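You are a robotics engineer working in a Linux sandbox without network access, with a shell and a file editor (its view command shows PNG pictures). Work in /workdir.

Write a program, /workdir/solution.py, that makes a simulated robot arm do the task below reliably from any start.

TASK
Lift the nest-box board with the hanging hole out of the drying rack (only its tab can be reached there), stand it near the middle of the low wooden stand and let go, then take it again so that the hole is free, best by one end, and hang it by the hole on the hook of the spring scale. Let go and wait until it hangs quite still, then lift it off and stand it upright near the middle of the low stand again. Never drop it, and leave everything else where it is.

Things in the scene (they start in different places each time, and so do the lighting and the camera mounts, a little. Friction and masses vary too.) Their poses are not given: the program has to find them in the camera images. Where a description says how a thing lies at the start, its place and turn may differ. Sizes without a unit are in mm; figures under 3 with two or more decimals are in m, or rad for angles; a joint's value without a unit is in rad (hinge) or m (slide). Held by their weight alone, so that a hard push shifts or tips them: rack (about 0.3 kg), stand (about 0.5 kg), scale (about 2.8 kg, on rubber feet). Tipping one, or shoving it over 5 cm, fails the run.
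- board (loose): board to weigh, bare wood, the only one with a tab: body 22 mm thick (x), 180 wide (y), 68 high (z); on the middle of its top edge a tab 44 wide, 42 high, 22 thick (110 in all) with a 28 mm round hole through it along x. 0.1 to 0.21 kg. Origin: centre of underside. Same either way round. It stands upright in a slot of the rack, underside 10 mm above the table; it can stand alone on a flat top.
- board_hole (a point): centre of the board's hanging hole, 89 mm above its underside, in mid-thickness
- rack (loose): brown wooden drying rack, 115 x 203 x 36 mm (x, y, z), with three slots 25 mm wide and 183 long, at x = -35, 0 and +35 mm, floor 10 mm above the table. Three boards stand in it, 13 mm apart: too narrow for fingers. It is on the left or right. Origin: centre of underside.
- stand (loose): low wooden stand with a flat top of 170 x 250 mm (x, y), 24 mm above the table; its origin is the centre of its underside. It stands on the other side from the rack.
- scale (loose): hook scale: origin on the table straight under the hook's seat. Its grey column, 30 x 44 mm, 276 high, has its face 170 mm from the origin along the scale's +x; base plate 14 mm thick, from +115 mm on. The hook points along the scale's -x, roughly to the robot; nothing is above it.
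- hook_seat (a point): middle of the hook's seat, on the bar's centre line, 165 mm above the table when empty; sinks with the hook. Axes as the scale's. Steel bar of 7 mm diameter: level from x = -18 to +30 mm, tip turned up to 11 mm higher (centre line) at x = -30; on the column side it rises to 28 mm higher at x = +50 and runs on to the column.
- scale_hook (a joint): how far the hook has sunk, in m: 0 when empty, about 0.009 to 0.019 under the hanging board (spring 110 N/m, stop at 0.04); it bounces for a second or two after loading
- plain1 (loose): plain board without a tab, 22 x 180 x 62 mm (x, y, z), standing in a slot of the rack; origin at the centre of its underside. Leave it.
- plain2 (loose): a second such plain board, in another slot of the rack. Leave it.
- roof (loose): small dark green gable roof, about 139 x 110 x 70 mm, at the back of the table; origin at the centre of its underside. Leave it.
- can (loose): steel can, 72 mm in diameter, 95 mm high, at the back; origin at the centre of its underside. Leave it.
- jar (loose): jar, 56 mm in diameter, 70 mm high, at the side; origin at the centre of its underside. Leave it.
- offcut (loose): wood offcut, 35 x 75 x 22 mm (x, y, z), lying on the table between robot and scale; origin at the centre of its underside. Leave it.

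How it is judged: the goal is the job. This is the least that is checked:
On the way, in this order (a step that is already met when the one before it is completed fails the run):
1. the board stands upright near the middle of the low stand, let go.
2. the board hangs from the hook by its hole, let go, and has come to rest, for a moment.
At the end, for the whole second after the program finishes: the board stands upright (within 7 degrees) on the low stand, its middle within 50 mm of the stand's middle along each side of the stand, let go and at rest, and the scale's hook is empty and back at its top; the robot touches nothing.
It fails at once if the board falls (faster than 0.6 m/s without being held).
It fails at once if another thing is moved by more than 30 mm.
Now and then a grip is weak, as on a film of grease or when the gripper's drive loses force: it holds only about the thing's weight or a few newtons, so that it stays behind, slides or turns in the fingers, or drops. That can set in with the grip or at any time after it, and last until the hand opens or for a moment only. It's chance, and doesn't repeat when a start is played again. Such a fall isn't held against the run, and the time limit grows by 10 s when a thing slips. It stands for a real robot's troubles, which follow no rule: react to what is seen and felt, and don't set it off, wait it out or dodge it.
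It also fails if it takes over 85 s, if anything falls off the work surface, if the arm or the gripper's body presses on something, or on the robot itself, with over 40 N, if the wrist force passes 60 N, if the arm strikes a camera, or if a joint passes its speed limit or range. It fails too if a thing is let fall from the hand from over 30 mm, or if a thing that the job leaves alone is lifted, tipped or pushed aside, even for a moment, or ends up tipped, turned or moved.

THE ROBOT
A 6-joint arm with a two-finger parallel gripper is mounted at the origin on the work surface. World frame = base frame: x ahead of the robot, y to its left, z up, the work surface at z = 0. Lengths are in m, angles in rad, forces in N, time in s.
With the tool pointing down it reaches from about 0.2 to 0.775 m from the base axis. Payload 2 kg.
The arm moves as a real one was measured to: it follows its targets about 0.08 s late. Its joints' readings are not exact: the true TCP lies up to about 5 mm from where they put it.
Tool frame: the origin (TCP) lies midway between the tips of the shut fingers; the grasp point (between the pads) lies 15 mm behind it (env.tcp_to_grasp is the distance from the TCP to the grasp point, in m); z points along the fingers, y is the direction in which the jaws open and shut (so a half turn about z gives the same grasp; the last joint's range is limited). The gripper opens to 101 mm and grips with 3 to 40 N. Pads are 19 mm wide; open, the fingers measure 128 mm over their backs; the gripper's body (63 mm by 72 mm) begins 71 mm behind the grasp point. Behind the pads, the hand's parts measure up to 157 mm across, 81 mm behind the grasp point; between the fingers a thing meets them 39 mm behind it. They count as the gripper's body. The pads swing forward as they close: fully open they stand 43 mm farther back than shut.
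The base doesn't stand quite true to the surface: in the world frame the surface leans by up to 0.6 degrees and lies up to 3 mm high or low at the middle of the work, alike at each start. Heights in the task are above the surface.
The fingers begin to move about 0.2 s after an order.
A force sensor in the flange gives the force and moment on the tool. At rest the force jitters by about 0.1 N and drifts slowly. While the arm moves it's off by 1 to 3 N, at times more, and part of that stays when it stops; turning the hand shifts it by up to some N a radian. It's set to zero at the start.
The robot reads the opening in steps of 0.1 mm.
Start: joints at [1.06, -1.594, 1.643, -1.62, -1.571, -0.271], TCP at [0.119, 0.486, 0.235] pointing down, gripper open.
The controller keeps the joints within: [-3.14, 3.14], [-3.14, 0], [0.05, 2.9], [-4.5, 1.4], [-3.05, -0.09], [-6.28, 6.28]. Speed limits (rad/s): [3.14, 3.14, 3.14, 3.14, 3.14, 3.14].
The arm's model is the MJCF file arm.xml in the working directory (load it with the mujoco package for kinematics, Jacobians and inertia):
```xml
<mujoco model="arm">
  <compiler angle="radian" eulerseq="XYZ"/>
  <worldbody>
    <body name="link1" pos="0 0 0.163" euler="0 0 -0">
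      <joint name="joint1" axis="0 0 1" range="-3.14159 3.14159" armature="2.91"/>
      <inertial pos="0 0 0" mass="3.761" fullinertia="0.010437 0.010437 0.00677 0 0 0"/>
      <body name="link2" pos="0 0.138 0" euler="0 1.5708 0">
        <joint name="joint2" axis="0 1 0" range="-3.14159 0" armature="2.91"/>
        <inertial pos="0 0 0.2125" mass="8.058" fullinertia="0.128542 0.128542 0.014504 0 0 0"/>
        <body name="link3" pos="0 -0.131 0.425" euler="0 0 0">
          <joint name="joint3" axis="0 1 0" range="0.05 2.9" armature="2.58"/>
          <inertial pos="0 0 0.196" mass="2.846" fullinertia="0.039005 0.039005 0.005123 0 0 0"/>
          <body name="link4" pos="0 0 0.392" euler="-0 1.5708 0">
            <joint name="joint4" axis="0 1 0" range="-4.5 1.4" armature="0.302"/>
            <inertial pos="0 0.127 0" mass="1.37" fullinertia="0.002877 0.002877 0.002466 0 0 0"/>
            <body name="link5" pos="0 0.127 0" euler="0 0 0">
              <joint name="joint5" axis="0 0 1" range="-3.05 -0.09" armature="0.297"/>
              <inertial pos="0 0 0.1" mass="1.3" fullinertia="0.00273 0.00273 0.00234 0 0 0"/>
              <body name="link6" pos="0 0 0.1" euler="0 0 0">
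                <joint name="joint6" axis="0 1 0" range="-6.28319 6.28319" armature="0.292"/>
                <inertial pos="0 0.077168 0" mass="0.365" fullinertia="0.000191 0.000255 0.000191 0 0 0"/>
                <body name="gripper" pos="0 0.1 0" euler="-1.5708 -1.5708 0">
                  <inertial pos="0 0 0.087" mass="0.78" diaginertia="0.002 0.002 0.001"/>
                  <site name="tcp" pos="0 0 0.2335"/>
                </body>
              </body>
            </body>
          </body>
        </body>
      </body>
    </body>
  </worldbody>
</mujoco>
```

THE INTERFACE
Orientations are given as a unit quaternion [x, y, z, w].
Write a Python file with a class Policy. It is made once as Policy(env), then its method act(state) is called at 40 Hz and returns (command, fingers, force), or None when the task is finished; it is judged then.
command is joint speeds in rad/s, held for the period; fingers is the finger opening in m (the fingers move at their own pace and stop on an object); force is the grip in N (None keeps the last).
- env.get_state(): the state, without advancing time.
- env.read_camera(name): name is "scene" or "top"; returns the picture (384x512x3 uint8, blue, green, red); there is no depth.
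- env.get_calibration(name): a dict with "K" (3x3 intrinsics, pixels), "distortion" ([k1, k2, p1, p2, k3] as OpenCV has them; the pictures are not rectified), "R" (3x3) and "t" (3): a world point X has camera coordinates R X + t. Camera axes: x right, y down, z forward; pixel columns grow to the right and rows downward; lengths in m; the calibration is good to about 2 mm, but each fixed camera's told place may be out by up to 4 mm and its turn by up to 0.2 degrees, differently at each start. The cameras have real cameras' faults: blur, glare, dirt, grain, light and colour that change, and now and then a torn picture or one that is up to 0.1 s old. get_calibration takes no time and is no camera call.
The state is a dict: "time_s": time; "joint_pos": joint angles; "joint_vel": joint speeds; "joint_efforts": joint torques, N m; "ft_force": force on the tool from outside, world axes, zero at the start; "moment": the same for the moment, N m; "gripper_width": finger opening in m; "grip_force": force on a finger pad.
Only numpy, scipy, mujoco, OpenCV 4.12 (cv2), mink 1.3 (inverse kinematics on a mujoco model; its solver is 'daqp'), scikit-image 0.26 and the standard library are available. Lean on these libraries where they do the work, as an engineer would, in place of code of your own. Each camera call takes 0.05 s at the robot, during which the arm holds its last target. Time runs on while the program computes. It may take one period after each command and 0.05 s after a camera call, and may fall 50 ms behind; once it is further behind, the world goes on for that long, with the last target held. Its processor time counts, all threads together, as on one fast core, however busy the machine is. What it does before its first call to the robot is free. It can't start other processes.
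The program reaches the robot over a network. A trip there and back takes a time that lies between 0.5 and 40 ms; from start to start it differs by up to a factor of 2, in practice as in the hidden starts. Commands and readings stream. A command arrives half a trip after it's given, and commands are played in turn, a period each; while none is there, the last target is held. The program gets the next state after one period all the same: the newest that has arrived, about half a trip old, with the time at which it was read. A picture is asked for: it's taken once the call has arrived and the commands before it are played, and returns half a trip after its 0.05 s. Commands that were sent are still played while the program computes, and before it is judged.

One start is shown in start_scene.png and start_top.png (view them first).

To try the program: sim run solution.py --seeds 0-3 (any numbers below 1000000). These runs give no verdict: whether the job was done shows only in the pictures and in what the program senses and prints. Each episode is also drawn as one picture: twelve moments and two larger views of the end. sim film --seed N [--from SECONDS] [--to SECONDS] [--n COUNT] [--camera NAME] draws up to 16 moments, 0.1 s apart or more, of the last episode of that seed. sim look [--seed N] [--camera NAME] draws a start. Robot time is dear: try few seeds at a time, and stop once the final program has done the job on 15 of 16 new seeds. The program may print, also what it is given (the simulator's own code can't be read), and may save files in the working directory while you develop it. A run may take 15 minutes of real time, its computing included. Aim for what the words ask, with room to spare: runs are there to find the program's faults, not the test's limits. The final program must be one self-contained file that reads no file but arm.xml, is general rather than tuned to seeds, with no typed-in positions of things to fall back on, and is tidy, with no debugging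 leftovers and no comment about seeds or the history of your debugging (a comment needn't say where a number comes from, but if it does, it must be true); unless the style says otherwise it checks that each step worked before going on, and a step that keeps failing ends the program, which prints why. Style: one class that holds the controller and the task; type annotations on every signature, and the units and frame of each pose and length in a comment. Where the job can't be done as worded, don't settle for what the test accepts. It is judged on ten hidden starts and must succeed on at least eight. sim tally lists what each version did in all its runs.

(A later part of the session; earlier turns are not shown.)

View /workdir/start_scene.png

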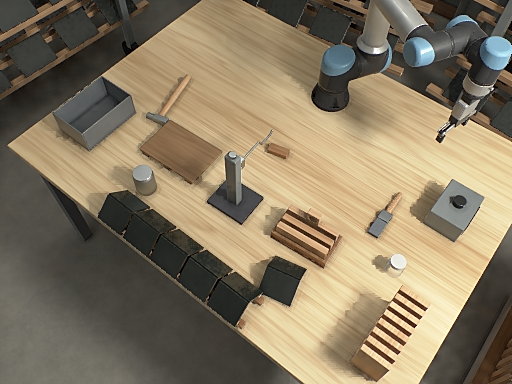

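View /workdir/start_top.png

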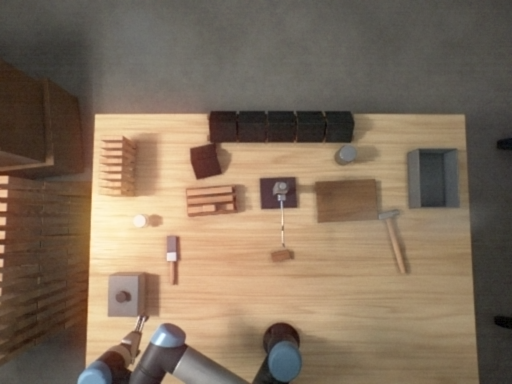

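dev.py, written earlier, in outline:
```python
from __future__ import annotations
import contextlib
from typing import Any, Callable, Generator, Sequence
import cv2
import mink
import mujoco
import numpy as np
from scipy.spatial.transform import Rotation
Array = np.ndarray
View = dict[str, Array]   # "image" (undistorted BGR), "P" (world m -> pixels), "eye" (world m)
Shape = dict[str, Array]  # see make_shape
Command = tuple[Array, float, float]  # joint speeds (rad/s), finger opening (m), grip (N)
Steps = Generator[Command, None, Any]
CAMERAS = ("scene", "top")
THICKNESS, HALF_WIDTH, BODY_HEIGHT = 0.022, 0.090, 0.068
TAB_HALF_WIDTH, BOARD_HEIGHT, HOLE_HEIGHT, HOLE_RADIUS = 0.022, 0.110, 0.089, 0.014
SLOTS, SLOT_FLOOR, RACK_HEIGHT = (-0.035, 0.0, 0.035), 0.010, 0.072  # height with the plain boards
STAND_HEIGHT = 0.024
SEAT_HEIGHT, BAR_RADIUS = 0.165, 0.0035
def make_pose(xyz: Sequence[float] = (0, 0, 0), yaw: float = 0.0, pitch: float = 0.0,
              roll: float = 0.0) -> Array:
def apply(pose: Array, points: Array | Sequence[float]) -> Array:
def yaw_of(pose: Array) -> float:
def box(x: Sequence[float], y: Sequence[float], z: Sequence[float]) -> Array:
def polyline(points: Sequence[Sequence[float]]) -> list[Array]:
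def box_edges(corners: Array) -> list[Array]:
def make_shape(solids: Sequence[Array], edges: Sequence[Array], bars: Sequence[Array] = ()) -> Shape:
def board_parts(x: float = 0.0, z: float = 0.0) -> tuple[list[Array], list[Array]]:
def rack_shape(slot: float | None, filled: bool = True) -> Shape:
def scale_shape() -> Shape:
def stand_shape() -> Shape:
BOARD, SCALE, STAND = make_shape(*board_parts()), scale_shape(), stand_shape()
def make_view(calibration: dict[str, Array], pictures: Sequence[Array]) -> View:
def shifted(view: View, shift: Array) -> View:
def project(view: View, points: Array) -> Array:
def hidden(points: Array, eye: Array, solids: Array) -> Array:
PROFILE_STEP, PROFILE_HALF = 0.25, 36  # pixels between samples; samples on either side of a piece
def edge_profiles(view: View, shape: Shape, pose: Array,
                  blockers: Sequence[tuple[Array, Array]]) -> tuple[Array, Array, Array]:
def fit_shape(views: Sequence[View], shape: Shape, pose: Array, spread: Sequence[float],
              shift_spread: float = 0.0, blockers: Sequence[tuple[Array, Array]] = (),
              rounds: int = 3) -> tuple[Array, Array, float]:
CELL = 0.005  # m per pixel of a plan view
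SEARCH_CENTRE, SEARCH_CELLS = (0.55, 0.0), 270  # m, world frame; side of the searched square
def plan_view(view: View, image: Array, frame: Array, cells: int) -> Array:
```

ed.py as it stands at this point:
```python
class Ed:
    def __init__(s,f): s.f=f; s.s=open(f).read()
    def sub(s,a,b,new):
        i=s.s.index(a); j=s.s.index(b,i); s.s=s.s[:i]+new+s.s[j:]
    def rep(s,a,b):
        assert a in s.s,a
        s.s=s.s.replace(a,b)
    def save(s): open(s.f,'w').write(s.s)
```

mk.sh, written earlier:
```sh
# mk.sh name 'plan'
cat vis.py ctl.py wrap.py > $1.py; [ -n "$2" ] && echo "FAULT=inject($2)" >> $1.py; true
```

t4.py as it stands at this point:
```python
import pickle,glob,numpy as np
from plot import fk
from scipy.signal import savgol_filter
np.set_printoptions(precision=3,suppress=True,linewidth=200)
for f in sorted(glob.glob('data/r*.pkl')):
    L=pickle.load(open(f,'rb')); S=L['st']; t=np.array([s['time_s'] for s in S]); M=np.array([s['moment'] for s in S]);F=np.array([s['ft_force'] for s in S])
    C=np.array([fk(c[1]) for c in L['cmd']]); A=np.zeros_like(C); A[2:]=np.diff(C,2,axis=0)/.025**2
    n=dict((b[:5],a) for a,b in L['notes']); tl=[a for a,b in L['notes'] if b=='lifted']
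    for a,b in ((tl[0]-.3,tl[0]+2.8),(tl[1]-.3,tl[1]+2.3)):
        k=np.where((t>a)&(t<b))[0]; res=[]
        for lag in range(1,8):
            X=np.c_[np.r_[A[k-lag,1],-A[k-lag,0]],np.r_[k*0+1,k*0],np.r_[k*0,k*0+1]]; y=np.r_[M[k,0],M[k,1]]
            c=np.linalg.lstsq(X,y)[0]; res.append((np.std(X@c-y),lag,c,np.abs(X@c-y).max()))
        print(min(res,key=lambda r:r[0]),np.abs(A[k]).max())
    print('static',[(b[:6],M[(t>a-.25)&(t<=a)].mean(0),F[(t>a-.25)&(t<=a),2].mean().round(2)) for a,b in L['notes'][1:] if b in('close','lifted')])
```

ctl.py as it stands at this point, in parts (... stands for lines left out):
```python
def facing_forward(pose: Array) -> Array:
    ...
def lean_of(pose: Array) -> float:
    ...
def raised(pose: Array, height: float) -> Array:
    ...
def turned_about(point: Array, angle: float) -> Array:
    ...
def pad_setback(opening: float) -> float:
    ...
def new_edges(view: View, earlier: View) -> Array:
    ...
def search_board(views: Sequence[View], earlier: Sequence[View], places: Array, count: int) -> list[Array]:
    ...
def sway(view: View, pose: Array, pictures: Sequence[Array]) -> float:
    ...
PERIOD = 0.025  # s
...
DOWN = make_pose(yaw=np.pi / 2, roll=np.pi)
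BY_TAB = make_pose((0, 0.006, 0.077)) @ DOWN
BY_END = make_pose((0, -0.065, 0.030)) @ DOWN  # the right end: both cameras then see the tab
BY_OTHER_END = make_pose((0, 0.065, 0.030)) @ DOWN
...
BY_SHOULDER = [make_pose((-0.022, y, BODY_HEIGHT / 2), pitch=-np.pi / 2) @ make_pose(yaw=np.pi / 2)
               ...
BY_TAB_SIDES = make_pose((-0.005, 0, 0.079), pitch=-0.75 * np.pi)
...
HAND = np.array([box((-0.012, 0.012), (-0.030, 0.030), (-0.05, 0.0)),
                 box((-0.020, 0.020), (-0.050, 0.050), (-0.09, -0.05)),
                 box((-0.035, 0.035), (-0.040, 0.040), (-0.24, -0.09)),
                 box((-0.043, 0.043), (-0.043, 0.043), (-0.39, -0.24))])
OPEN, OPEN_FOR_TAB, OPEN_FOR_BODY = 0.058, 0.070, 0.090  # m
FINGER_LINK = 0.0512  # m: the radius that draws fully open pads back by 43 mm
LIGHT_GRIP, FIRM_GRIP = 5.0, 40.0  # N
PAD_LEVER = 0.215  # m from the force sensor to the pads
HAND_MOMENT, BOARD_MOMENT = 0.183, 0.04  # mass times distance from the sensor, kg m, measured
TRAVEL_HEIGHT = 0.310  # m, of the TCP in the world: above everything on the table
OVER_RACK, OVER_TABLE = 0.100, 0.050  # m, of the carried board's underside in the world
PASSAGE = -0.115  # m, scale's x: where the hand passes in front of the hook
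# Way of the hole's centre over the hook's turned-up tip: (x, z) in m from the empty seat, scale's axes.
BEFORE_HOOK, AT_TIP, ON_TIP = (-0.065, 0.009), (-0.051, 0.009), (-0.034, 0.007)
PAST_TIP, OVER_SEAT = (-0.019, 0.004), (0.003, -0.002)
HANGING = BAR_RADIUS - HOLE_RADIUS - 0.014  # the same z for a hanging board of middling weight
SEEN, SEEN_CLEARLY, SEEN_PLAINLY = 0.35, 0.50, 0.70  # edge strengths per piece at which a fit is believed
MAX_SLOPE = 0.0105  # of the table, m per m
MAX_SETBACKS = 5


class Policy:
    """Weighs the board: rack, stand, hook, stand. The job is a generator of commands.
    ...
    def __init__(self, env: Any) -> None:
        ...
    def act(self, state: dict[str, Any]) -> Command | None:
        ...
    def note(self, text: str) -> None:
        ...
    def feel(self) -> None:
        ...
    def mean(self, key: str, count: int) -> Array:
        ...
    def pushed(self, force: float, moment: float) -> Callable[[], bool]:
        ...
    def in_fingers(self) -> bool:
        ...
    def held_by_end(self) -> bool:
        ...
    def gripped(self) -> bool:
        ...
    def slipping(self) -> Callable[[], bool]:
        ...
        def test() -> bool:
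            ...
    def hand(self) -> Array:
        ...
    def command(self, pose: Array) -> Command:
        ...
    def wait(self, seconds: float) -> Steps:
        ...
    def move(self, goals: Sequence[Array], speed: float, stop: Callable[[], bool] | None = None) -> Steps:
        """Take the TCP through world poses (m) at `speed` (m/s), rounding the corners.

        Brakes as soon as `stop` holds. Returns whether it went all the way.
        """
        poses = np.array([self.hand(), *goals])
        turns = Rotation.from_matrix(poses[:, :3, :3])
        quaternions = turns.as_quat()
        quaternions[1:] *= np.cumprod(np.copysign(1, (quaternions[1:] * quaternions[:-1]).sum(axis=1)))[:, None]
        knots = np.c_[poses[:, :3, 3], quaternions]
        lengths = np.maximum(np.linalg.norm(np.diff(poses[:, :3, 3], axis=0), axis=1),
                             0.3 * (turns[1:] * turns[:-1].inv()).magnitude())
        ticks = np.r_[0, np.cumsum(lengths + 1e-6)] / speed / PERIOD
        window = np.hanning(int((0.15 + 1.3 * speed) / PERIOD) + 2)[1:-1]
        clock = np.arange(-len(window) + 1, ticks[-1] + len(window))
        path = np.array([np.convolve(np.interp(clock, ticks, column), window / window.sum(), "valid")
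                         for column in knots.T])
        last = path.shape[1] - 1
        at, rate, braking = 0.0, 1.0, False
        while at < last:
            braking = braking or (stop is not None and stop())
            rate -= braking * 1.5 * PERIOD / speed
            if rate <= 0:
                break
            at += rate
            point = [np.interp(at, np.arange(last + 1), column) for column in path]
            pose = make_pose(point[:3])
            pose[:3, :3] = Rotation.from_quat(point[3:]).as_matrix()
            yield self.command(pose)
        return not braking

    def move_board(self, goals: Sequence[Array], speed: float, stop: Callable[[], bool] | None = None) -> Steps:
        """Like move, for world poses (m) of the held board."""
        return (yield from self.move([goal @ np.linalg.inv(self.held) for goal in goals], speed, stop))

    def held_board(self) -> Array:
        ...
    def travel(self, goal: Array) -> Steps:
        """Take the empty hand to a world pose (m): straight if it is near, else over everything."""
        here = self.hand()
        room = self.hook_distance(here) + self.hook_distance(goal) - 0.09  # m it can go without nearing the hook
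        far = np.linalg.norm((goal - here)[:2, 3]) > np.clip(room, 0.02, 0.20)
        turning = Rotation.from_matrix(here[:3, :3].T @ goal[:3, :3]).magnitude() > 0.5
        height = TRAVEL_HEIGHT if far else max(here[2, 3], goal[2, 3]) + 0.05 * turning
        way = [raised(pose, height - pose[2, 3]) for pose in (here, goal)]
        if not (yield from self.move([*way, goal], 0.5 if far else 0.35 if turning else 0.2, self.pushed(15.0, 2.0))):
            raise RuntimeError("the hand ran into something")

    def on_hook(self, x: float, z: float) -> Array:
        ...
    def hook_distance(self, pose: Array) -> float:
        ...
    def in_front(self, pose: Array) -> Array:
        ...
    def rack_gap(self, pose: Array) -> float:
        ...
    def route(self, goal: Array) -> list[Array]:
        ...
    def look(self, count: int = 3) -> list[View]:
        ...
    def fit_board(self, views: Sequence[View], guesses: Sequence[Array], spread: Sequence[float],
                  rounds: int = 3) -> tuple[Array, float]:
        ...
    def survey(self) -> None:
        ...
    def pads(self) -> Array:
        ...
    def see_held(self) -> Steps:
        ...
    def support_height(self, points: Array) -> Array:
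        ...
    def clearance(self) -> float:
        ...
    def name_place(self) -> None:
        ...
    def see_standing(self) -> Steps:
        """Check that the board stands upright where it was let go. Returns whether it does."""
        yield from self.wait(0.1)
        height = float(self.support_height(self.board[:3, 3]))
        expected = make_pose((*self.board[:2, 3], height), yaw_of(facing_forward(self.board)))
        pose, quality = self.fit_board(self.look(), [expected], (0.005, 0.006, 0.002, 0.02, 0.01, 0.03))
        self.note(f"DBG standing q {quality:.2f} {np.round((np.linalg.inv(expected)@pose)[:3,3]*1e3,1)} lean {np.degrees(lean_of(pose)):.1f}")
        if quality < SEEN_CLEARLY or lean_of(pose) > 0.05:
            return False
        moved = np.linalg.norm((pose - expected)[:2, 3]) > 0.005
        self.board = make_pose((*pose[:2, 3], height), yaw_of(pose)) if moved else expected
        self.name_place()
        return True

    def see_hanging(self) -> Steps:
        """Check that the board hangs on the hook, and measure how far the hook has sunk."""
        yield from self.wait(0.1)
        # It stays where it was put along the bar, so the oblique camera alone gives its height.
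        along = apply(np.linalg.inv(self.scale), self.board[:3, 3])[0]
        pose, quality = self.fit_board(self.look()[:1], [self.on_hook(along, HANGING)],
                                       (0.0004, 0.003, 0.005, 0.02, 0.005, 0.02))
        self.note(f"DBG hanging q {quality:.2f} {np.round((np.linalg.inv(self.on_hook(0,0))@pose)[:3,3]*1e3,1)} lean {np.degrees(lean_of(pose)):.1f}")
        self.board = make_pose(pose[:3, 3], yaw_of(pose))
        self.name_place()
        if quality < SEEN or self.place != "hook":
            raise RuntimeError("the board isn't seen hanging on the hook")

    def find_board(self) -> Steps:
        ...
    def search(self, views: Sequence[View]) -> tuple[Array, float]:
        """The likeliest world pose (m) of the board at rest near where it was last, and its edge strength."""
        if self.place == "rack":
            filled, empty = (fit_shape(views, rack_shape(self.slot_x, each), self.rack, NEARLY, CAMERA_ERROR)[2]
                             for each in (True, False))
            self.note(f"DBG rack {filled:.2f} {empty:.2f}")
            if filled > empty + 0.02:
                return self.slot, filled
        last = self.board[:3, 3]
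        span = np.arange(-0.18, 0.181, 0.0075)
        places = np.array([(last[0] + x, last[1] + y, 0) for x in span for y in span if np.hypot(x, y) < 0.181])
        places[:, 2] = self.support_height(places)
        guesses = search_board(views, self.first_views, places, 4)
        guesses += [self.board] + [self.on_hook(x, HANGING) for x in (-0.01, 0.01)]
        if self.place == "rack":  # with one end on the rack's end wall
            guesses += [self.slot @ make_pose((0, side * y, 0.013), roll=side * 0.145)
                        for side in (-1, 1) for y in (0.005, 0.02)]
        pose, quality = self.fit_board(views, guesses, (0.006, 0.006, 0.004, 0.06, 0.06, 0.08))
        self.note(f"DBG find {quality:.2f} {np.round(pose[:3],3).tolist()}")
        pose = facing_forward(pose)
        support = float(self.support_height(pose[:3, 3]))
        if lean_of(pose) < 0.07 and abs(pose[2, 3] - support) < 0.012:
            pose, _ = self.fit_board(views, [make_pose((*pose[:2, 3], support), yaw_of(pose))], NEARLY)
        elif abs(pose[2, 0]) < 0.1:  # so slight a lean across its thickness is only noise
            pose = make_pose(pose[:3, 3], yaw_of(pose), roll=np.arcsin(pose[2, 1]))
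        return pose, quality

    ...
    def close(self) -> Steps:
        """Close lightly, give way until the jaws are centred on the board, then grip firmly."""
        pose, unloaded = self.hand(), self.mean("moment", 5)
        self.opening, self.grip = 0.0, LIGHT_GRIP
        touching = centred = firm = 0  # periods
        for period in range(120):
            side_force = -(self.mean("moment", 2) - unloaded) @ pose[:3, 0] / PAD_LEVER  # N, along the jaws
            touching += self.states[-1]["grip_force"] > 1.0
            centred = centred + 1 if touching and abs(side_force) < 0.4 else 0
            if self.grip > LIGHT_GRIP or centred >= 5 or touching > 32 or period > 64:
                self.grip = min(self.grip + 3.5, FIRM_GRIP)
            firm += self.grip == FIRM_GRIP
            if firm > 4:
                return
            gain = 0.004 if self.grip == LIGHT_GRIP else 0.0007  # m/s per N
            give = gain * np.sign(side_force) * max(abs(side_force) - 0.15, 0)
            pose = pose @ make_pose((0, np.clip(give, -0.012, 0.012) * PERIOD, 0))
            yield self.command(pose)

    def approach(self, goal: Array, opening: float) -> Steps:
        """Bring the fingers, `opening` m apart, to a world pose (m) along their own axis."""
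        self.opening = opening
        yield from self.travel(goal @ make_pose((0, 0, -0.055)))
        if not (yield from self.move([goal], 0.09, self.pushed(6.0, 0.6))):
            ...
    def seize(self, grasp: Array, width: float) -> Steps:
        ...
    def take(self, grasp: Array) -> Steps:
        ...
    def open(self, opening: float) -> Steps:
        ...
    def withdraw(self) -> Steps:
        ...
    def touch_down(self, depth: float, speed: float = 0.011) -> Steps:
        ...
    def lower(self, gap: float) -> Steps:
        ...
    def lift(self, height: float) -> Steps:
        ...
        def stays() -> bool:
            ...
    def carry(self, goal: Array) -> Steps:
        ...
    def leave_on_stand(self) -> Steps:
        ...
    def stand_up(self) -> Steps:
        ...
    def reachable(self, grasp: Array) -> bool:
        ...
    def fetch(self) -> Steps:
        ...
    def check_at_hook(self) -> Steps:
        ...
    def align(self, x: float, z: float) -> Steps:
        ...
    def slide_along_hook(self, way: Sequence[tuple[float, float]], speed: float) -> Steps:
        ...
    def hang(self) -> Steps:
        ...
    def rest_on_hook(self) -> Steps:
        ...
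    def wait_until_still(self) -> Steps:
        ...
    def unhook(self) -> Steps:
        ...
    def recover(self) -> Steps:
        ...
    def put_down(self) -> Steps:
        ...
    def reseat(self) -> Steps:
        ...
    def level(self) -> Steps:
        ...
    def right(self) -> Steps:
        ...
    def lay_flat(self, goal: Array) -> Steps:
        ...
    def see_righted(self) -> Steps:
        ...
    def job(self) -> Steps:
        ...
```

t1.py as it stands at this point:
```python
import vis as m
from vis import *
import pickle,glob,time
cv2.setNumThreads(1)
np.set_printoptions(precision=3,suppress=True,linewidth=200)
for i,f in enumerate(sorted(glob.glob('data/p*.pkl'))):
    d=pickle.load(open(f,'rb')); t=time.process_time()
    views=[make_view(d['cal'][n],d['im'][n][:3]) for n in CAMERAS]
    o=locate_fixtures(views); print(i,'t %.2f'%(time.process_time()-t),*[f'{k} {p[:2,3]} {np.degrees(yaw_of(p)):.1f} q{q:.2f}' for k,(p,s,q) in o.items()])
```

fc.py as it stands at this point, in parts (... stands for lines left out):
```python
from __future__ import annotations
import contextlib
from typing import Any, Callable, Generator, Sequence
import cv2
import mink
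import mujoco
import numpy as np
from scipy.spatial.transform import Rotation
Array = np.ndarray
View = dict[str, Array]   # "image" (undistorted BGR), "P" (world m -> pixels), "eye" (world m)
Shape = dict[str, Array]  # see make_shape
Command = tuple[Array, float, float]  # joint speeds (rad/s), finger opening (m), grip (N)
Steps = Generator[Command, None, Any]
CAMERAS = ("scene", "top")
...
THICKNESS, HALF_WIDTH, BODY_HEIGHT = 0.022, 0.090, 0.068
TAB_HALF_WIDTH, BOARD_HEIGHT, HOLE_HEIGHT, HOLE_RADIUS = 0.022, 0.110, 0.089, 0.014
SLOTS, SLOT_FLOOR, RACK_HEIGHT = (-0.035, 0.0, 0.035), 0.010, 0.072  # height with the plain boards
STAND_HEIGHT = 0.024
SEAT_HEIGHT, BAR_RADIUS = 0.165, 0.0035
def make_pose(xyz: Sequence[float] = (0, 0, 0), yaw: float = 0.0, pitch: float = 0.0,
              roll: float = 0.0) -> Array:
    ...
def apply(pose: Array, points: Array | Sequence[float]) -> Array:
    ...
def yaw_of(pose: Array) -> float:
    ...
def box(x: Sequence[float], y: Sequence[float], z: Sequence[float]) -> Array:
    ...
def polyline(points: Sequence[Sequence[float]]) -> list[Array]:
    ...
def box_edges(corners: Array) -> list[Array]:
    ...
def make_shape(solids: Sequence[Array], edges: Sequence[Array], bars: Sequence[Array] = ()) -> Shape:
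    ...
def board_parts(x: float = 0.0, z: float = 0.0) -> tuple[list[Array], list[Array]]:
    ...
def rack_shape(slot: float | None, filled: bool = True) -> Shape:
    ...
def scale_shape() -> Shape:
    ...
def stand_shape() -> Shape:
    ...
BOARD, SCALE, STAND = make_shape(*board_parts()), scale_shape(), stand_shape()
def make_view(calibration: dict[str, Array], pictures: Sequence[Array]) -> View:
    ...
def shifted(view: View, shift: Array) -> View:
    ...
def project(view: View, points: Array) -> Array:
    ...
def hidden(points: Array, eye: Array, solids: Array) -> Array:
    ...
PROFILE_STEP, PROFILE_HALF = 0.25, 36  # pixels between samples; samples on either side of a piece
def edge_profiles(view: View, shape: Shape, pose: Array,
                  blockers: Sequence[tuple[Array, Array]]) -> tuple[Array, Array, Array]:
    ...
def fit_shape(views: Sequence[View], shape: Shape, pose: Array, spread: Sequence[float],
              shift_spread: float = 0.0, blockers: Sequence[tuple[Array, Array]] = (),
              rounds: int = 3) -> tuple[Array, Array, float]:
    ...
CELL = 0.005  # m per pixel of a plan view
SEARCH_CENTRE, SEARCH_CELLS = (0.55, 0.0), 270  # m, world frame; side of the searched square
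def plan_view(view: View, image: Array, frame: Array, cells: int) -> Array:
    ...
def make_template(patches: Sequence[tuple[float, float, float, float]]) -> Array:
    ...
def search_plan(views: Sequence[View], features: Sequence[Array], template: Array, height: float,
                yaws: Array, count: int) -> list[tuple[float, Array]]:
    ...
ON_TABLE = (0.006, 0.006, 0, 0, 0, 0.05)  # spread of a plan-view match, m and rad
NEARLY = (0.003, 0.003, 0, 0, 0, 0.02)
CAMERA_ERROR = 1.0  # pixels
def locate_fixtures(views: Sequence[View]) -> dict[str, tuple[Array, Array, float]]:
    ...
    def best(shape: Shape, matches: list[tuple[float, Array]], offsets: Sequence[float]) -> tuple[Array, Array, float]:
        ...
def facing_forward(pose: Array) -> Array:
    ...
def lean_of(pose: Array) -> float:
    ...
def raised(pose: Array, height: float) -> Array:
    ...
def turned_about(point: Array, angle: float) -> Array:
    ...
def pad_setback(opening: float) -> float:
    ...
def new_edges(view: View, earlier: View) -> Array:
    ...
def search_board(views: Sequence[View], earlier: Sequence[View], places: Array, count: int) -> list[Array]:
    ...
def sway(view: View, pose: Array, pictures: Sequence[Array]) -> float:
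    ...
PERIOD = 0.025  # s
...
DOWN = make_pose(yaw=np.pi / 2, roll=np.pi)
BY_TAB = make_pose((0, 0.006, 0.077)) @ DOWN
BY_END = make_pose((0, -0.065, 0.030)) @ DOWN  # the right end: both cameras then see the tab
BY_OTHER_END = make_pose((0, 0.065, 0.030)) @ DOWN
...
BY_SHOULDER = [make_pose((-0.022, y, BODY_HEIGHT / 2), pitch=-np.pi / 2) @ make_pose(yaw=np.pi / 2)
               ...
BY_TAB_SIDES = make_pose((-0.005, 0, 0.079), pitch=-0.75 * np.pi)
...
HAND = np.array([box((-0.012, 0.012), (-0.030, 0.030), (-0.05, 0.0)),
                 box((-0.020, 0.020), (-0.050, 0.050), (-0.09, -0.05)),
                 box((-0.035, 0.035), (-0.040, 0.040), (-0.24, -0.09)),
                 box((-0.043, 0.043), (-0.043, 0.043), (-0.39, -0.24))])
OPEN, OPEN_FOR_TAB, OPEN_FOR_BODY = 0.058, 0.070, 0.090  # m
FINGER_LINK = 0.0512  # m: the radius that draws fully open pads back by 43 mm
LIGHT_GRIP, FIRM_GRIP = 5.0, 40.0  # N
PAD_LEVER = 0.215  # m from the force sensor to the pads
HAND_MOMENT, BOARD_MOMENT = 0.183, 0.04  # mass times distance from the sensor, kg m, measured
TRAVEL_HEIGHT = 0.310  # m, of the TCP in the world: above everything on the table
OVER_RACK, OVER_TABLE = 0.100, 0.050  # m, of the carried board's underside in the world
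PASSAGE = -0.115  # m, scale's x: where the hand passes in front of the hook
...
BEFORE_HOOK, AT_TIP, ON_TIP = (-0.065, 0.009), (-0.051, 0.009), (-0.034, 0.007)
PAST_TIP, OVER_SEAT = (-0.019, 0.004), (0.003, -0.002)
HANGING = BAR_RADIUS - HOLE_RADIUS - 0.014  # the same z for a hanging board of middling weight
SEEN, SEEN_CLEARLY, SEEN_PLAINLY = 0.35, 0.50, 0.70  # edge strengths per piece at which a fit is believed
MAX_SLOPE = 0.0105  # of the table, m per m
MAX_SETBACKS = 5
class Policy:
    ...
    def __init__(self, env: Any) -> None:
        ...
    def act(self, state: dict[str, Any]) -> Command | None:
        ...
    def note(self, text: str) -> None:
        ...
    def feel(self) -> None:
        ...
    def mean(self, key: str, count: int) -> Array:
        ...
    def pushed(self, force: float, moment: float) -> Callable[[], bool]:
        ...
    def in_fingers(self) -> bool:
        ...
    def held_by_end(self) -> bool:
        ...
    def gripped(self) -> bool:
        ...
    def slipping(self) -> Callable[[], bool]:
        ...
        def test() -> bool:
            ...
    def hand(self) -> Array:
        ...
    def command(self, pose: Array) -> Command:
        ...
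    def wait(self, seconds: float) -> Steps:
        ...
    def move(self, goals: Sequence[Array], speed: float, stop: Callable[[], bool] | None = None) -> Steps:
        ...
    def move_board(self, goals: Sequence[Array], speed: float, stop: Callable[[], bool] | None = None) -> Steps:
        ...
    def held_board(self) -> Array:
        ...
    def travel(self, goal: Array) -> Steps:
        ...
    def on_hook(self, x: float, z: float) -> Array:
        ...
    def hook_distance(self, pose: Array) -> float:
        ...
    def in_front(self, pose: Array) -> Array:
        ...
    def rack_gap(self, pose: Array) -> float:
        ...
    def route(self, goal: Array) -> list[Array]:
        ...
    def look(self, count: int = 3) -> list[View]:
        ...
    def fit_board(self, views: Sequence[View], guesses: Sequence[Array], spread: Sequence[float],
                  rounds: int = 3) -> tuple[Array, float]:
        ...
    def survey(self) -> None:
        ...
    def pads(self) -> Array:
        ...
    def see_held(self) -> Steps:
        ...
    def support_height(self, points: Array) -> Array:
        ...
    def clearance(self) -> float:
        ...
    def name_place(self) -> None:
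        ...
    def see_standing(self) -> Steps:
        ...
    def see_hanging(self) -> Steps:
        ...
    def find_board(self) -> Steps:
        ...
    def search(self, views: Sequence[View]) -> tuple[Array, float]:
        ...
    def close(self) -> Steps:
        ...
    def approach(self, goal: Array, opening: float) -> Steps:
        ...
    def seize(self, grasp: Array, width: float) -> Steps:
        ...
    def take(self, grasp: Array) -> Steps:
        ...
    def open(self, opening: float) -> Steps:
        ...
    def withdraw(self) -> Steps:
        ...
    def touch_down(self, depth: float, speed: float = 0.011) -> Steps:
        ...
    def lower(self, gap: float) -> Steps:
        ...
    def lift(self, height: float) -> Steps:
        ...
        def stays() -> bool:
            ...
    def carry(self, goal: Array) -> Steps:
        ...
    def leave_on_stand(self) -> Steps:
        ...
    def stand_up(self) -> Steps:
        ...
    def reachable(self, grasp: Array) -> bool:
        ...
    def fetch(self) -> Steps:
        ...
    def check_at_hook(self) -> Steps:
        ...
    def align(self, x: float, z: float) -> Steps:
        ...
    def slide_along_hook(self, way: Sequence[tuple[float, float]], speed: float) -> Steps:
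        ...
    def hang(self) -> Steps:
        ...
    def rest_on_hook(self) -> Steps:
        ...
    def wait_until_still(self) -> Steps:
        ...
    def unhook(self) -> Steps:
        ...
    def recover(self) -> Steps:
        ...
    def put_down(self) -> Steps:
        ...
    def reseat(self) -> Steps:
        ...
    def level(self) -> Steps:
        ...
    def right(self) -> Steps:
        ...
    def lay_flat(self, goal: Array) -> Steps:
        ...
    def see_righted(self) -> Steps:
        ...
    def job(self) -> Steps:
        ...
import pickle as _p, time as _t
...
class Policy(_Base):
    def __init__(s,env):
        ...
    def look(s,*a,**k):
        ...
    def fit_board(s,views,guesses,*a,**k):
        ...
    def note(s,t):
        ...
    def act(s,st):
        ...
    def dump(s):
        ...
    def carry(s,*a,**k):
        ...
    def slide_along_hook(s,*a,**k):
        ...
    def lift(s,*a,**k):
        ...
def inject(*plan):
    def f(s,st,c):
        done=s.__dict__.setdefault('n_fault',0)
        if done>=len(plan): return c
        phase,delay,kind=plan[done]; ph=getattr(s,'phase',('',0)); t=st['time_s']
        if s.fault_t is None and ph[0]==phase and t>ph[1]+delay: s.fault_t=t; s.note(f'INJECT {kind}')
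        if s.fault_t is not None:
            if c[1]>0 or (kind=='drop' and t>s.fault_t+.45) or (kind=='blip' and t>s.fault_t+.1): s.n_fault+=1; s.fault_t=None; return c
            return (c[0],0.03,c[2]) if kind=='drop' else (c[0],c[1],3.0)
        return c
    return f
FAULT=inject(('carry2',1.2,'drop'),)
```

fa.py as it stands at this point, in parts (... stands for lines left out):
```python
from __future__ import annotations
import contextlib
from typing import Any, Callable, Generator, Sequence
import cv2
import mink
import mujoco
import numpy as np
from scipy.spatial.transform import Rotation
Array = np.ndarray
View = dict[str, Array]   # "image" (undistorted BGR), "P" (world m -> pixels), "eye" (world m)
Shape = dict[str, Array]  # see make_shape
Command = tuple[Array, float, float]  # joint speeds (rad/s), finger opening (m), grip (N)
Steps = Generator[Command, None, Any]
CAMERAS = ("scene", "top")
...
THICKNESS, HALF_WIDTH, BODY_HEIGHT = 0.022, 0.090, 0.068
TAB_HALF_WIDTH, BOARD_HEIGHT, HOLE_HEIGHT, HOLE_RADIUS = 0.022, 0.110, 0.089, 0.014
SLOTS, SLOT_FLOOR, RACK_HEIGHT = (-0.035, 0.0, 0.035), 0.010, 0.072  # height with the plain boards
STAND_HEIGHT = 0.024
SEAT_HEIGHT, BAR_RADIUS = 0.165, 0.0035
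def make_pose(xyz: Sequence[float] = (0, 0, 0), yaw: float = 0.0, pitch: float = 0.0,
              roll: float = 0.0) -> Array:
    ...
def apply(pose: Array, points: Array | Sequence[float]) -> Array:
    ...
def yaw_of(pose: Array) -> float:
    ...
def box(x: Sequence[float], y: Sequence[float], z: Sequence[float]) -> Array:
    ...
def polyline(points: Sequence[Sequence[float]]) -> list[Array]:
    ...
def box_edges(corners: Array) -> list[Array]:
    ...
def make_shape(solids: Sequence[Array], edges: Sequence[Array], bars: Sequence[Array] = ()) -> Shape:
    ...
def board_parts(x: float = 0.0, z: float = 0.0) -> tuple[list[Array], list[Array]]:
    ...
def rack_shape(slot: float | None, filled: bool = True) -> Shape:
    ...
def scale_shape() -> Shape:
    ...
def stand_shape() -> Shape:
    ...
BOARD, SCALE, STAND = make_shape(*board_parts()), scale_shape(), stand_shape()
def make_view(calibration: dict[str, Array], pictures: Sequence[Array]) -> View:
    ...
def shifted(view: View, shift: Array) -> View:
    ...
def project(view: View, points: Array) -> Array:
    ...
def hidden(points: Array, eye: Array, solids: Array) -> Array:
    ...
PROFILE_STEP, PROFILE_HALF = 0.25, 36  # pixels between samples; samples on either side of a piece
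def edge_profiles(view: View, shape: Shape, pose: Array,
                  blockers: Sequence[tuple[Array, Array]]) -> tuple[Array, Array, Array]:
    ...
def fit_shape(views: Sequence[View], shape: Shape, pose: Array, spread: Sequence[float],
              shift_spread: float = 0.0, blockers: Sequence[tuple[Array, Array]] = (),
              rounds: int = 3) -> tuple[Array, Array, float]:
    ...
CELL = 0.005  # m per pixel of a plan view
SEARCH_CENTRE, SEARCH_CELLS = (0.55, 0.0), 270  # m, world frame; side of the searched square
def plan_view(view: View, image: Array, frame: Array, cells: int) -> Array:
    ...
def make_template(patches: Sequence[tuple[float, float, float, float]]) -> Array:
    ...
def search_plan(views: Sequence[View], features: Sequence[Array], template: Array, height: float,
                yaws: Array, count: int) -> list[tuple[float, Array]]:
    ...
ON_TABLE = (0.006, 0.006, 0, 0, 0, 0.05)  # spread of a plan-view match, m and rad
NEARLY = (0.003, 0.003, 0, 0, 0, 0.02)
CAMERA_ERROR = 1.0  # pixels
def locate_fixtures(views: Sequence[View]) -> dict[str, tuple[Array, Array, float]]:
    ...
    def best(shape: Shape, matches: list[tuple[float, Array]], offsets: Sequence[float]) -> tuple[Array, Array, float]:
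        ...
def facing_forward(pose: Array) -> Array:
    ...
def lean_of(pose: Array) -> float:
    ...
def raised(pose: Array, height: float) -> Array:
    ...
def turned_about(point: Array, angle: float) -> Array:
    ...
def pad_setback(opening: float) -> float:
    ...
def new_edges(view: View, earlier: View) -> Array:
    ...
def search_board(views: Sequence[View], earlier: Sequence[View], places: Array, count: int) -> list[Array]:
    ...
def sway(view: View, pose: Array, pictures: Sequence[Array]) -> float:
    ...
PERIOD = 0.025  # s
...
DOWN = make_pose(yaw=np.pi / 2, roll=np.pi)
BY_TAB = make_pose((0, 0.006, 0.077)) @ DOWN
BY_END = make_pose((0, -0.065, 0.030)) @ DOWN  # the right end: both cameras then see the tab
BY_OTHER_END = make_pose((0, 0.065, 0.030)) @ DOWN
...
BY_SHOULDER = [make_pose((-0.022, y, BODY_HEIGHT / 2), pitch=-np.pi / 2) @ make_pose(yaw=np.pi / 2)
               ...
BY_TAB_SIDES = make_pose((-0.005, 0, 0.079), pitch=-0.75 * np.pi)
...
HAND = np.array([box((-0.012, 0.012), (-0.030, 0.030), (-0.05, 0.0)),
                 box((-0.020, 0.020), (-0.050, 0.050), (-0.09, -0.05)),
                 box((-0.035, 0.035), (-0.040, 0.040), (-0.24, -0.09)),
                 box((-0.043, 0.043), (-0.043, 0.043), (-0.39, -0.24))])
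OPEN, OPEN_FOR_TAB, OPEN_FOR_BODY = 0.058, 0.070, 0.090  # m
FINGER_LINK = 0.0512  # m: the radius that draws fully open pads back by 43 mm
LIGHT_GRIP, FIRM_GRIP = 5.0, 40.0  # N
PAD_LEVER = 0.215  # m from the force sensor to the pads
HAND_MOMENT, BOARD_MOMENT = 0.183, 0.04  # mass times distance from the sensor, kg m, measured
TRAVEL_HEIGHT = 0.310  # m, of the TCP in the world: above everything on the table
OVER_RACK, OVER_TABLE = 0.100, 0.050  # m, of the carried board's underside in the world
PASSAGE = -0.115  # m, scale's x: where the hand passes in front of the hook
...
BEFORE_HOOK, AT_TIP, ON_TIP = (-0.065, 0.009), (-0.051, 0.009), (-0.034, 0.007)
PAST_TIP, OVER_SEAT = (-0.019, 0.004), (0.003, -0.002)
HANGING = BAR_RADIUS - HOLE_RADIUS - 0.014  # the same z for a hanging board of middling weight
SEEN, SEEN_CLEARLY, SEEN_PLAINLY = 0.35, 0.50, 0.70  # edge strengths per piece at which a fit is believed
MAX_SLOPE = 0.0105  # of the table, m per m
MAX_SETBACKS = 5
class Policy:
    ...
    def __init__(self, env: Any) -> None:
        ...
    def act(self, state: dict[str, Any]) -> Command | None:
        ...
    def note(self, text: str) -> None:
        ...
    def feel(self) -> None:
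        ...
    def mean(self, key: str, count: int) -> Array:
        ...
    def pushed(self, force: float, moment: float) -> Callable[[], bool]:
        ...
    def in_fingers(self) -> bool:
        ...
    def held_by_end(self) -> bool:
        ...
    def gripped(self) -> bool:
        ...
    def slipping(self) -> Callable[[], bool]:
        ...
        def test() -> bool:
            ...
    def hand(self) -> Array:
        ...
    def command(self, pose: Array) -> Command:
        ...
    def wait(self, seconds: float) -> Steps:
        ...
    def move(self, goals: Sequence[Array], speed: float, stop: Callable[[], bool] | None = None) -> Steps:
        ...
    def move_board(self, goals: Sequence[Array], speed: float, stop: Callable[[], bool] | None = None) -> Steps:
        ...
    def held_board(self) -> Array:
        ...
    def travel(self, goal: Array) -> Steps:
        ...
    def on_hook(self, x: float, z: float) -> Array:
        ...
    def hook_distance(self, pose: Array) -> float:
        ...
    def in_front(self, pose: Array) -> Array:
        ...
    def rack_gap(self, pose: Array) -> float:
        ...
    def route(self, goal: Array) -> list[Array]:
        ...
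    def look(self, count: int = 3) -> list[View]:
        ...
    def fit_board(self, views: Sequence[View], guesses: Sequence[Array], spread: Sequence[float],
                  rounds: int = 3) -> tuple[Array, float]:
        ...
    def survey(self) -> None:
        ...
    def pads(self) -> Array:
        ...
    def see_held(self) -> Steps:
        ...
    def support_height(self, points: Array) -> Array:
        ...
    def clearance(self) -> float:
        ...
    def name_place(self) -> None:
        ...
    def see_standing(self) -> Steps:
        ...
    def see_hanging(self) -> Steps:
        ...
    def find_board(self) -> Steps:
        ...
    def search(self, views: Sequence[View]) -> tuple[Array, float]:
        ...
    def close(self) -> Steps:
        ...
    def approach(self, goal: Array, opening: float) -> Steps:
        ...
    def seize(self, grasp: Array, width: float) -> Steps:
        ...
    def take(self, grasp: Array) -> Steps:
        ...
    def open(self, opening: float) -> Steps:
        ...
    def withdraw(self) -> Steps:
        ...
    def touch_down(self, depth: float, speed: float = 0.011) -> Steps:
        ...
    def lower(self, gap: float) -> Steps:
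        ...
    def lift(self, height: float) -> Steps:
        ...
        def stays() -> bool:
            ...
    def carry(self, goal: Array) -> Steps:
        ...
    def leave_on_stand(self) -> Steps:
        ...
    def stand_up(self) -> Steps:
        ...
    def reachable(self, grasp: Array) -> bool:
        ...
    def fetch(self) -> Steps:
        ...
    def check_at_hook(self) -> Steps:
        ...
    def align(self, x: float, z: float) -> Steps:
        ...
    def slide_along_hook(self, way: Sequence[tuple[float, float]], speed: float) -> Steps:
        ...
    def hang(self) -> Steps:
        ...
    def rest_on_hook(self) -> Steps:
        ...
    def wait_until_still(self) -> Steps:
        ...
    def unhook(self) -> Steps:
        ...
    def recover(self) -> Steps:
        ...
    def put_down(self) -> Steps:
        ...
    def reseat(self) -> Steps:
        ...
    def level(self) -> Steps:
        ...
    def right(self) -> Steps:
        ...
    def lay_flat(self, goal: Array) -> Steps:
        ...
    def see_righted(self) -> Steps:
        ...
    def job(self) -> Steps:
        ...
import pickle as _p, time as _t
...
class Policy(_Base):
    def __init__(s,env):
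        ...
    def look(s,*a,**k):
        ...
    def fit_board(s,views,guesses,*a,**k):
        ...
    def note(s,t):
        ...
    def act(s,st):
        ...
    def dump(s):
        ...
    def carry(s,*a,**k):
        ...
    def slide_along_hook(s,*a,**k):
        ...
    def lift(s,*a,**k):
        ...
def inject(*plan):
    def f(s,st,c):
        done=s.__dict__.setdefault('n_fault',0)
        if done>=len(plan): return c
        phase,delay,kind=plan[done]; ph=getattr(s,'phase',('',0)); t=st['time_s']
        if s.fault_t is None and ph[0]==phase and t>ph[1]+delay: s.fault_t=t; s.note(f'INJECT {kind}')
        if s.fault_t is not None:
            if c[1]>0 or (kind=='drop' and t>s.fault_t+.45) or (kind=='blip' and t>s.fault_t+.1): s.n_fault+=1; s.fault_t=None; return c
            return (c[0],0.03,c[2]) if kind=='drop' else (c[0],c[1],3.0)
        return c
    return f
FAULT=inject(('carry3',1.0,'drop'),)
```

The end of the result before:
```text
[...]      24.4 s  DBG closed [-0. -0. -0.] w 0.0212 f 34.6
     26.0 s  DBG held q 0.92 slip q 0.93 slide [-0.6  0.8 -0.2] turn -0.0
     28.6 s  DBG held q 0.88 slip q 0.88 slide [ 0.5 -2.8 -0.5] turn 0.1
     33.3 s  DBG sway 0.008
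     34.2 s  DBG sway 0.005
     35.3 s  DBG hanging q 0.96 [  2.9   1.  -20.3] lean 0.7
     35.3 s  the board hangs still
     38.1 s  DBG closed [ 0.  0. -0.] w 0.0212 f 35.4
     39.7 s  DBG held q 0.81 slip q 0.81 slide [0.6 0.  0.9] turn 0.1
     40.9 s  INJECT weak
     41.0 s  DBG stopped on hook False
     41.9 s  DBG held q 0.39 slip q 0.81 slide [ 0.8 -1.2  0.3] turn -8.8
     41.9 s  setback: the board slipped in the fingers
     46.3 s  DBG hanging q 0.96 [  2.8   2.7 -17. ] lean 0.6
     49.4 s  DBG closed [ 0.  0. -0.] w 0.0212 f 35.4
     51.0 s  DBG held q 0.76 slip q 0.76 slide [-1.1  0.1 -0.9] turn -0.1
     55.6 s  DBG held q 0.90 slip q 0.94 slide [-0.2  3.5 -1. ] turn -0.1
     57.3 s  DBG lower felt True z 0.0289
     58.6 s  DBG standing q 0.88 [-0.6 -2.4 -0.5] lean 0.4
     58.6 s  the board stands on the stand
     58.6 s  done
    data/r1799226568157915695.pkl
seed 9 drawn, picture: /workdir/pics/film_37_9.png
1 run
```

```bash
cd /workdir; python - <<'E'
import pickle,numpy as np,glob
import dev as m
np.set_printoptions(precision=2,suppress=True)
L=pickle.load(open('data/r1799226351234057384.pkl','rb')); Q=np.array([c[1] for c in L['cmd']]); print(Q.min(0),Q.max(0))
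for f in sorted(glob.glob('data/r*.pkl')+glob.glob('old/r17992250*.pkl')+glob.glob('old/r17992254*.pkl')):
    L=pickle.load(open(f,'rb')); slot=L['looks'][1]['board'] if 1 else 0
    sx=min(m.SLOTS,key=lambda x:abs(x-(np.linalg.inv(L['rack'])@slot)[0,3])); out=[]
    for lk in (L['looks'][0],L['looks'][-1]):
        v=[{**x,'image':x['image'].astype(np.float32)} for x in lk['views']]
        out.append(m.fit_shape(v,m.BOARD,slot,(0.006, 0.006, 0.004, 0.06, 0.06, 0.08),0,[(L['rack'],m.rack_shape(sx,False)['solids'])])[2])
    print(np.array(out))
E
python - <<'E'
from ed import Ed
e=Ed('ctl.py')
e.rep('''        if not (yield from self.move([*way, goal], 0.5''','''        if abs(yaw_of(goal @ DOWN) - yaw_of(here @ DOWN)) > 2.5:  # turn through straight ahead: it unwinds the wrist
            way.insert(1, make_pose((way[0] + way[1])[:3, 3] / 2, (yaw_of(goal @ DOWN) + yaw_of(here @ DOWN)) / 2) @ DOWN)
        if not (yield from self.move([*way, goal], 0.5''')
e.rep('''            yield self.command(pose)
        return not braking''','''            yield self.command(pose)
            for _ in range(10):  # a joint at its speed limit may catch up
                if np.abs(self.hand() - pose).max() < 0.005:
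                    break
                yield self.command(pose)
            else:
                raise RuntimeError("the arm can't reach there")
        return not braking''')
e.rep("0.35, 0.50, 0.70","0.35, 0.60, 0.70")
e.save()
E
```

```text
[-0.84 -2.23  1.45 -3.32 -2.26 -2.28] [ 1.06 -1.24  2.6  -1.29 -1.32  6.28]
[0.68 0.2 ]
[0.87 0.47]
[0.37 0.29]
[0.66 0.25]
[0.78 0.68]
[0.73 0.46]
[0.69 0.41]
[0.68 0.2 ]
[0.85 0.79]
```

```bash
cd /workdir; python - <<'E'
from ed import Ed
e=Ed('ctl.py')
e.rep('''        yield from self.wait(0.1)
        pose, quality = self.search(self.look())
        if quality < SEEN_PLAINLY:''','''        yield from self.wait(0.1)
        # The other boards in the rack look too much like it for a hasty look.
        pose, quality = self.search(self.look()) if self.rack_gap(self.board) > 0.03 else (self.board, 0.0)
        if quality < SEEN_PLAINLY:''')
e.rep('''        if self.place == "rack":
            filled''','''        by_slot = np.linalg.norm((self.board - self.slot)[:2, 3]) < 0.06
        if by_slot:
            filled''')
e.rep('''        if self.place == "rack":  # with one''','''        if by_slot:  # with one''')
e.rep("if filled > empty + 0.02:","if filled > empty - 0.04:")
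e.save()
E
sh mk.sh dev; python - <<'E'
import pickle,numpy as np,glob
import dev as m
np.set_printoptions(precision=2,suppress=True,linewidth=200)
o=[]
for f in sorted(glob.glob('data/p*.pkl')):
    d=pickle.load(open(f,'rb')); v=[m.make_view(d['cal'][n],d['im'][n][:3]) for n in m.CAMERAS]; r=m.locate_fixtures(v)
    sx=min(m.SLOTS,key=lambda x:abs(x-(np.linalg.inv(r['rack'][0])@r['board'][0])[0,3]))
    a,b=[m.fit_shape(v,m.rack_shape(sx,k),r['rack'][0],m.NEARLY,1)[2] for k in(True,False)]; o.append((a,b,a/b))
print(np.array(o).T)
o=[]
for f in sorted(glob.glob('data/r*.pkl')+glob.glob('old/r1799225*.pkl')):
    L=pickle.load(open(f,'rb')); slot=L['looks'][1]['board']
    sx=min(m.SLOTS,key=lambda x:abs(x-(np.linalg.inv(L['rack'])@slot)[0,3]))
    v=[{**x,'image':x['image'].astype(np.float32)} for x in L['looks'][-1]['views']]
    a,b=[m.fit_shape(v,m.rack_shape(sx,k),L['rack'],m.NEARLY,1)[2] for k in(True,False)]; o.append((a,b,a/b))
print(np.array(o).T)
E
```

```text
[[0.86 0.79 0.91 0.87 0.78 0.68 0.9  0.74 1.01 1.   0.81 0.76 0.96 0.72 0.63 0.76]
 [0.87 0.79 0.94 0.87 0.82 0.65 0.87 0.74 1.08 1.02 0.83 0.81 0.95 0.76 0.63 0.75]
 [0.99 0.99 0.97 1.01 0.95 1.04 1.03 1.   0.94 0.98 0.98 0.94 1.   0.95 1.   1.01]]
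[[0.52 0.84 0.81 0.6  0.66 0.7  0.58 0.64 0.65 0.51 0.71]
 [0.73 1.09 1.1  0.92 0.92 1.   0.81 0.75 0.9  0.71 0.88]
 [0.72 0.76 0.74 0.65 0.72 0.7  0.71 0.86 0.73 0.72 0.81]]
```

```bash
cd /workdir; sed -i 's/if filled > empty - 0.04:/if filled > 0.9 * empty:/' ctl.py; mv data/r*.pkl old/
sh mk.sh fc "('carry2',1.2,'drop'),"; sh mk.sh fa "('carry3',1.0,'drop'),";  sh mk.sh fb "('carry1',1.5,'drop'),"
sim run fc.py --seeds 5; sim run fa.py --seeds 7; sim run fb.py --seeds 10-11
```

```text
seed 5: ran (87.31 s, 2.45 s of it while the program computed)
  peaks (forces smoothed over 0.04 s; joint_speed as a share of its limit): {'wrist_N': 16.97, 'joint_speed': 0.58}
  printed:
      7.0 s  DBG closed [-0.   1.5 -0. ] w 0.0217 f 9.2
      7.0 s  the grip is weak: gripping again
      8.5 s  DBG closed [-0.   1.5 -0. ] w 0.0212 f 34.6
     13.6 s  DBG held q 0.75 slip q 1.08 slide [ 0.2 -5.5  0.9] turn 6.7
     15.4 s  DBG lower felt True z 0.0330
     16.8 s  DBG standing q 0.70 [-2.6 -2.5  4.4] lean 0.9
     16.8 s  the board stands on the stand
     21.0 s  DBG closed [ 0.  -0.2 -0. ] w 0.0212 f 34.5
     22.5 s  DBG held q 0.98 slip q 1.01 slide [-3. -3.  1.] turn 0.0
     23.7 s  INJECT drop
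     24.1 s  DBG suspect
     25.1 s  setback: the board has left the fingers
     26.6 s  DBG find 0.86 [[-0.002, -0.249, 0.968, 0.435], [0.007, -0.968, -0.249, -0.041], [1.0, 0.006, 0.004, 0.012]]
     26.6 s  found the board (loose)
     34.1 s  DBG ground 1.3
     35.9 s  DBG closed [-0.   0.2  0.7] w 0.0677 f 14.1
     35.9 s  the grip is weak: gripping again
     37.2 s  DBG closed [-0.   0.8  0.7] w 0.0672 f 43.6
     49.3 s  DBG closed [-0.   0.5 -0. ] w 0.0432 f 39.0
     53.3 s  DBG righted q 1.08 [-0.8  2.3  4.2] lean 0.4
     56.9 s  DBG standing q 1.01 [-1.  -3.1  4.3] lean 0.1
     56.9 s  the board stands on the stand
     62.4 s  DBG closed [ 0.  -0.2 -0. ] w 0.0212 f 34.4
     64.0 s  DBG held q 1.05 slip q 1.06 slide [-0.2 -3.5  1.5] turn -0.0
     66.7 s  DBG held q 0.56 slip q 0.58 slide [-0.9  1.4  1.2] turn 0.1
     71.3 s  DBG sway 0.032
     72.2 s  DBG sway 0.040
     73.2 s  DBG hanging q 0.78 [  2.9   1.  -20.6] lean 0.6
     73.2 s  the board hangs still
     76.0 s  DBG closed [ 0.  0. -0.] w 0.0212 f 35.5
     77.6 s  DBG held q 0.65 slip q 0.66 slide [1.8 1.3 1.8] turn 0.1
     82.2 s  DBG held q 1.06 slip q 1.08 slide [-0.  -3.4  1. ] turn 0.0
    data/r1799226745592389679.pkl
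     84.2 s  DBG lower felt True z 0.0273
     85.5 s  DBG standing q 0.92 [-0.9 -0.4  3. ] lean 0.2
     85.5 s  the board stands on the stand
     85.5 s  done
    data/r1799226748585918240.pkl
seed 5 drawn, picture: /workdir/pics/film_38_5.png
1 run
seed 7: ran (72.57 s, 1.99 s of it while the program computed)
  peaks (forces smoothed over 0.04 s; joint_speed as a share of its limit): {'wrist_N': 23.35, 'joint_speed': 0.61}
  printed:
      6.8 s  DBG closed [-0.   1.7 -0. ] w 0.0212 f 34.4
     11.8 s  DBG held q 1.04 slip q 1.01 slide [-2.9 -4.1  0.3] turn 0.0
     13.6 s  DBG lower felt True z 0.0289
     13.6 s  DBG slope 0.0088
     14.9 s  DBG standing q 1.03 [-2.1 -0.1  2.3] lean 0.1
     14.9 s  the board stands on the stand
     19.1 s  DBG closed [ 0.  -0.3 -0. ] w 0.0212 f 34.4
     20.7 s  DBG held q 1.09 slip q 1.12 slide [-3.1 -0.2  1.4] turn 0.0
     23.1 s  DBG held q 0.81 slip q 0.83 slide [ 0.7 -0.6  1.2] turn 0.1
     27.7 s  DBG sway 0.023
     28.7 s  DBG sway 0.003
     29.8 s  DBG hanging q 0.97 [  2.9   1.5 -22.7] lean 0.5
     29.8 s  the board hangs still
     32.6 s  DBG closed [-0. -0. -0.] w 0.0212 f 35.4
     34.2 s  DBG held q 0.99 slip q 1.03 slide [ 0.6 -0.8  1.5] turn 0.0
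     37.2 s  INJECT drop
     37.6 s  DBG suspect
     38.5 s  DBG held q 0.50 slip q 0.76 slide [  1.4  -4.1 -20.6] turn -0.2
     38.5 s  setback: the board slipped in the fingers
     39.1 s  DBG lower felt True z 0.0291
     40.4 s  DBG standing q 0.53 [5.9 1.2 0.1] lean 0.9
     41.0 s  DBG find 1.35 [[-0.002, 0.189, 0.982, 0.438], [-0.001, -0.982, 0.189, 0.211], [1.0, -0.0, 0.002, 0.037]]
     41.0 s  found the board (loose)
     48.8 s  DBG ground 1.3
     51.0 s  DBG closed [0.  1.1 2.4] w 0.0672 f 42.2
     62.9 s  DBG closed [-0.   0.1 -0. ] w 0.0430 f 37.9
     66.9 s  DBG righted q 1.09 [ 0.3  4.6 -0.2] lean 0.5
     70.8 s  DBG standing q 1.04 [ 1.8 -2.9  3.5] lean 1.1
     70.8 s  the board stands on the stand
     70.8 s  done
    data/r1799226838344731940.pkl
seed 7 drawn, picture: /workdir/pics/film_39_7.png
1 run
seed 10: ran (54.5 s, 2.06 s of it while the program computed)
  peaks (forces smoothed over 0.04 s; joint_speed as a share of its limit): {'wrist_N': 9.44, 'joint_speed': 0.36}
  printed:
      5.7 s  DBG closed [ 0. -0. -0.] w 0.0210 f 34.5
      8.6 s  INJECT drop
      9.0 s  DBG suspect
      9.9 s  setback: the board has left the fingers
     11.4 s  DBG find 0.91 [[-1.0, -0.027, -0.004, 0.338], [0.027, -0.993, 0.116, 0.087], [-0.007, 0.116, 0.993, 0.011]]
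     11.4 s  found the board (loose)
     15.3 s  DBG closed [ 0.  -0.1 -0. ] w 0.0218 f 5.6
     15.3 s  the grip is weak: gripping again
     16.8 s  DBG closed [ 0.  -0.3 -0. ] w 0.0210 f 34.4
     20.5 s  DBG held q 1.24 slip q 1.24 slide [-1.3  1.8  0.6] turn -0.0
     23.1 s  DBG lower felt True z 0.0190
     24.4 s  DBG standing q 0.94 [ 1.5  2.9 -1.4] lean 0.6
     24.4 s  the board stands on the stand
     27.8 s  DBG closed [-0.  -0.1 -0. ] w 0.0212 f 34.8
     29.4 s  DBG held q 1.03 slip q 1.04 slide [ 1.1  2.5 -0.8] turn 0.0
     32.9 s  DBG held q 1.09 slip q 1.08 slide [-0.3 -2.8 -0.7] turn -0.1
     37.5 s  DBG sway 0.005
     38.4 s  DBG sway 0.003
     39.4 s  DBG hanging q 1.05 [  2.9   0.4 -21.7] lean 0.2
     39.4 s  the board hangs still
     42.2 s  DBG closed [ 0. -0. -0.] w 0.0212 f 35.4
     43.8 s  DBG held q 0.94 slip q 0.96 slide [-0.3 -0.  -0.1] turn -0.0
     49.2 s  DBG held q 1.03 slip q 1.03 slide [ 0.7  1.9 -0.6] turn 0.1
     51.4 s  DBG lower felt True z 0.0242
     52.7 s  DBG standing q 0.96 [ 0.7  0.8 -1.3] lean 0.5
     52.7 s  the board stands on the stand
     52.7 s  done
    data/r1799226909800459891.pkl
seed 11: ran (55.73 s, 2.59 s of it while the program computed)
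  peaks (forces smoothed over 0.04 s; joint_speed as a share of its limit): {'wrist_N': 13.49, 'joint_speed': 0.35}
  printed:
      6.2 s  DBG closed [ 0.   3.3 -0. ] w 0.0209 f 34.3
      9.2 s  INJECT drop
      9.6 s  DBG suspect
     10.5 s  setback: the board has left the fingers
     12.0 s  DBG find 0.43 [[-0.608, -0.792, 0.049, 0.213], [0.794, -0.607, 0.035, -0.284], [0.002, 0.061, 0.998, 0.001]]
     15.0 s  DBG find 0.78 [[-0.976, -0.217, -0.005, 0.337], [0.216, -0.966, -0.142, -0.161], [0.026, -0.14, 0.99, 0.013]]
     15.0 s  found the board (loose)
     20.1 s  DBG closed [ 0.   0.1 -0. ] w 0.0219 f 9.9
     20.1 s  the grip is weak: gripping again
     21.6 s  DBG closed [ 0.   0.1 -0. ] w 0.0211 f 34.7
     24.7 s  DBG held q 1.05 slip q 1.07 slide [-2.8  1.7 -0.4] turn 0.0
     26.8 s  DBG lower felt True z 0.0245
     28.2 s  DBG standing q 0.95 [2.7 0.8 0.3] lean 0.8
     28.2 s  the board stands on the stand
     31.9 s  DBG closed [-0.   0.1 -0. ] w 0.0214 f 33.9
     33.5 s  DBG held q 1.04 slip q 1.07 slide [-0.6  0.9  0.9] turn -0.1
     35.7 s  DBG held q 0.61 slip q 0.62 slide [ 0.2 -0.4  0.5] turn -0.1
     40.3 s  DBG sway 0.006
     41.2 s  DBG sway 0.002
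     42.2 s  DBG hanging q 0.93 [  3.    1.4 -17.2] lean 0.0
     42.2 s  the board hangs still
     45.1 s  DBG closed [ 0. -0. -0.] w 0.0212 f 35.3
     46.6 s  DBG held q 0.87 slip q 0.89 slide [-1.5 -0.1 -0.4] turn -0.0
     50.8 s  DBG held q 1.03 slip q 1.05 slide [ 0.6  0.3 -0.2] turn -0.0
     52.7 s  DBG lower felt True z 0.0273
     54.0 s  DBG standing q 0.98 [-0.2  0.1 -0.1] lean 0.7
     54.0 s  the board stands on the stand
     54.0 s  done
    data/r1799226918837490023.pkl
seed 10 drawn, picture: /workdir/pics/film_41_10.png
seed 11 drawn, picture: /workdir/pics/film_41_11.png
2 run
```

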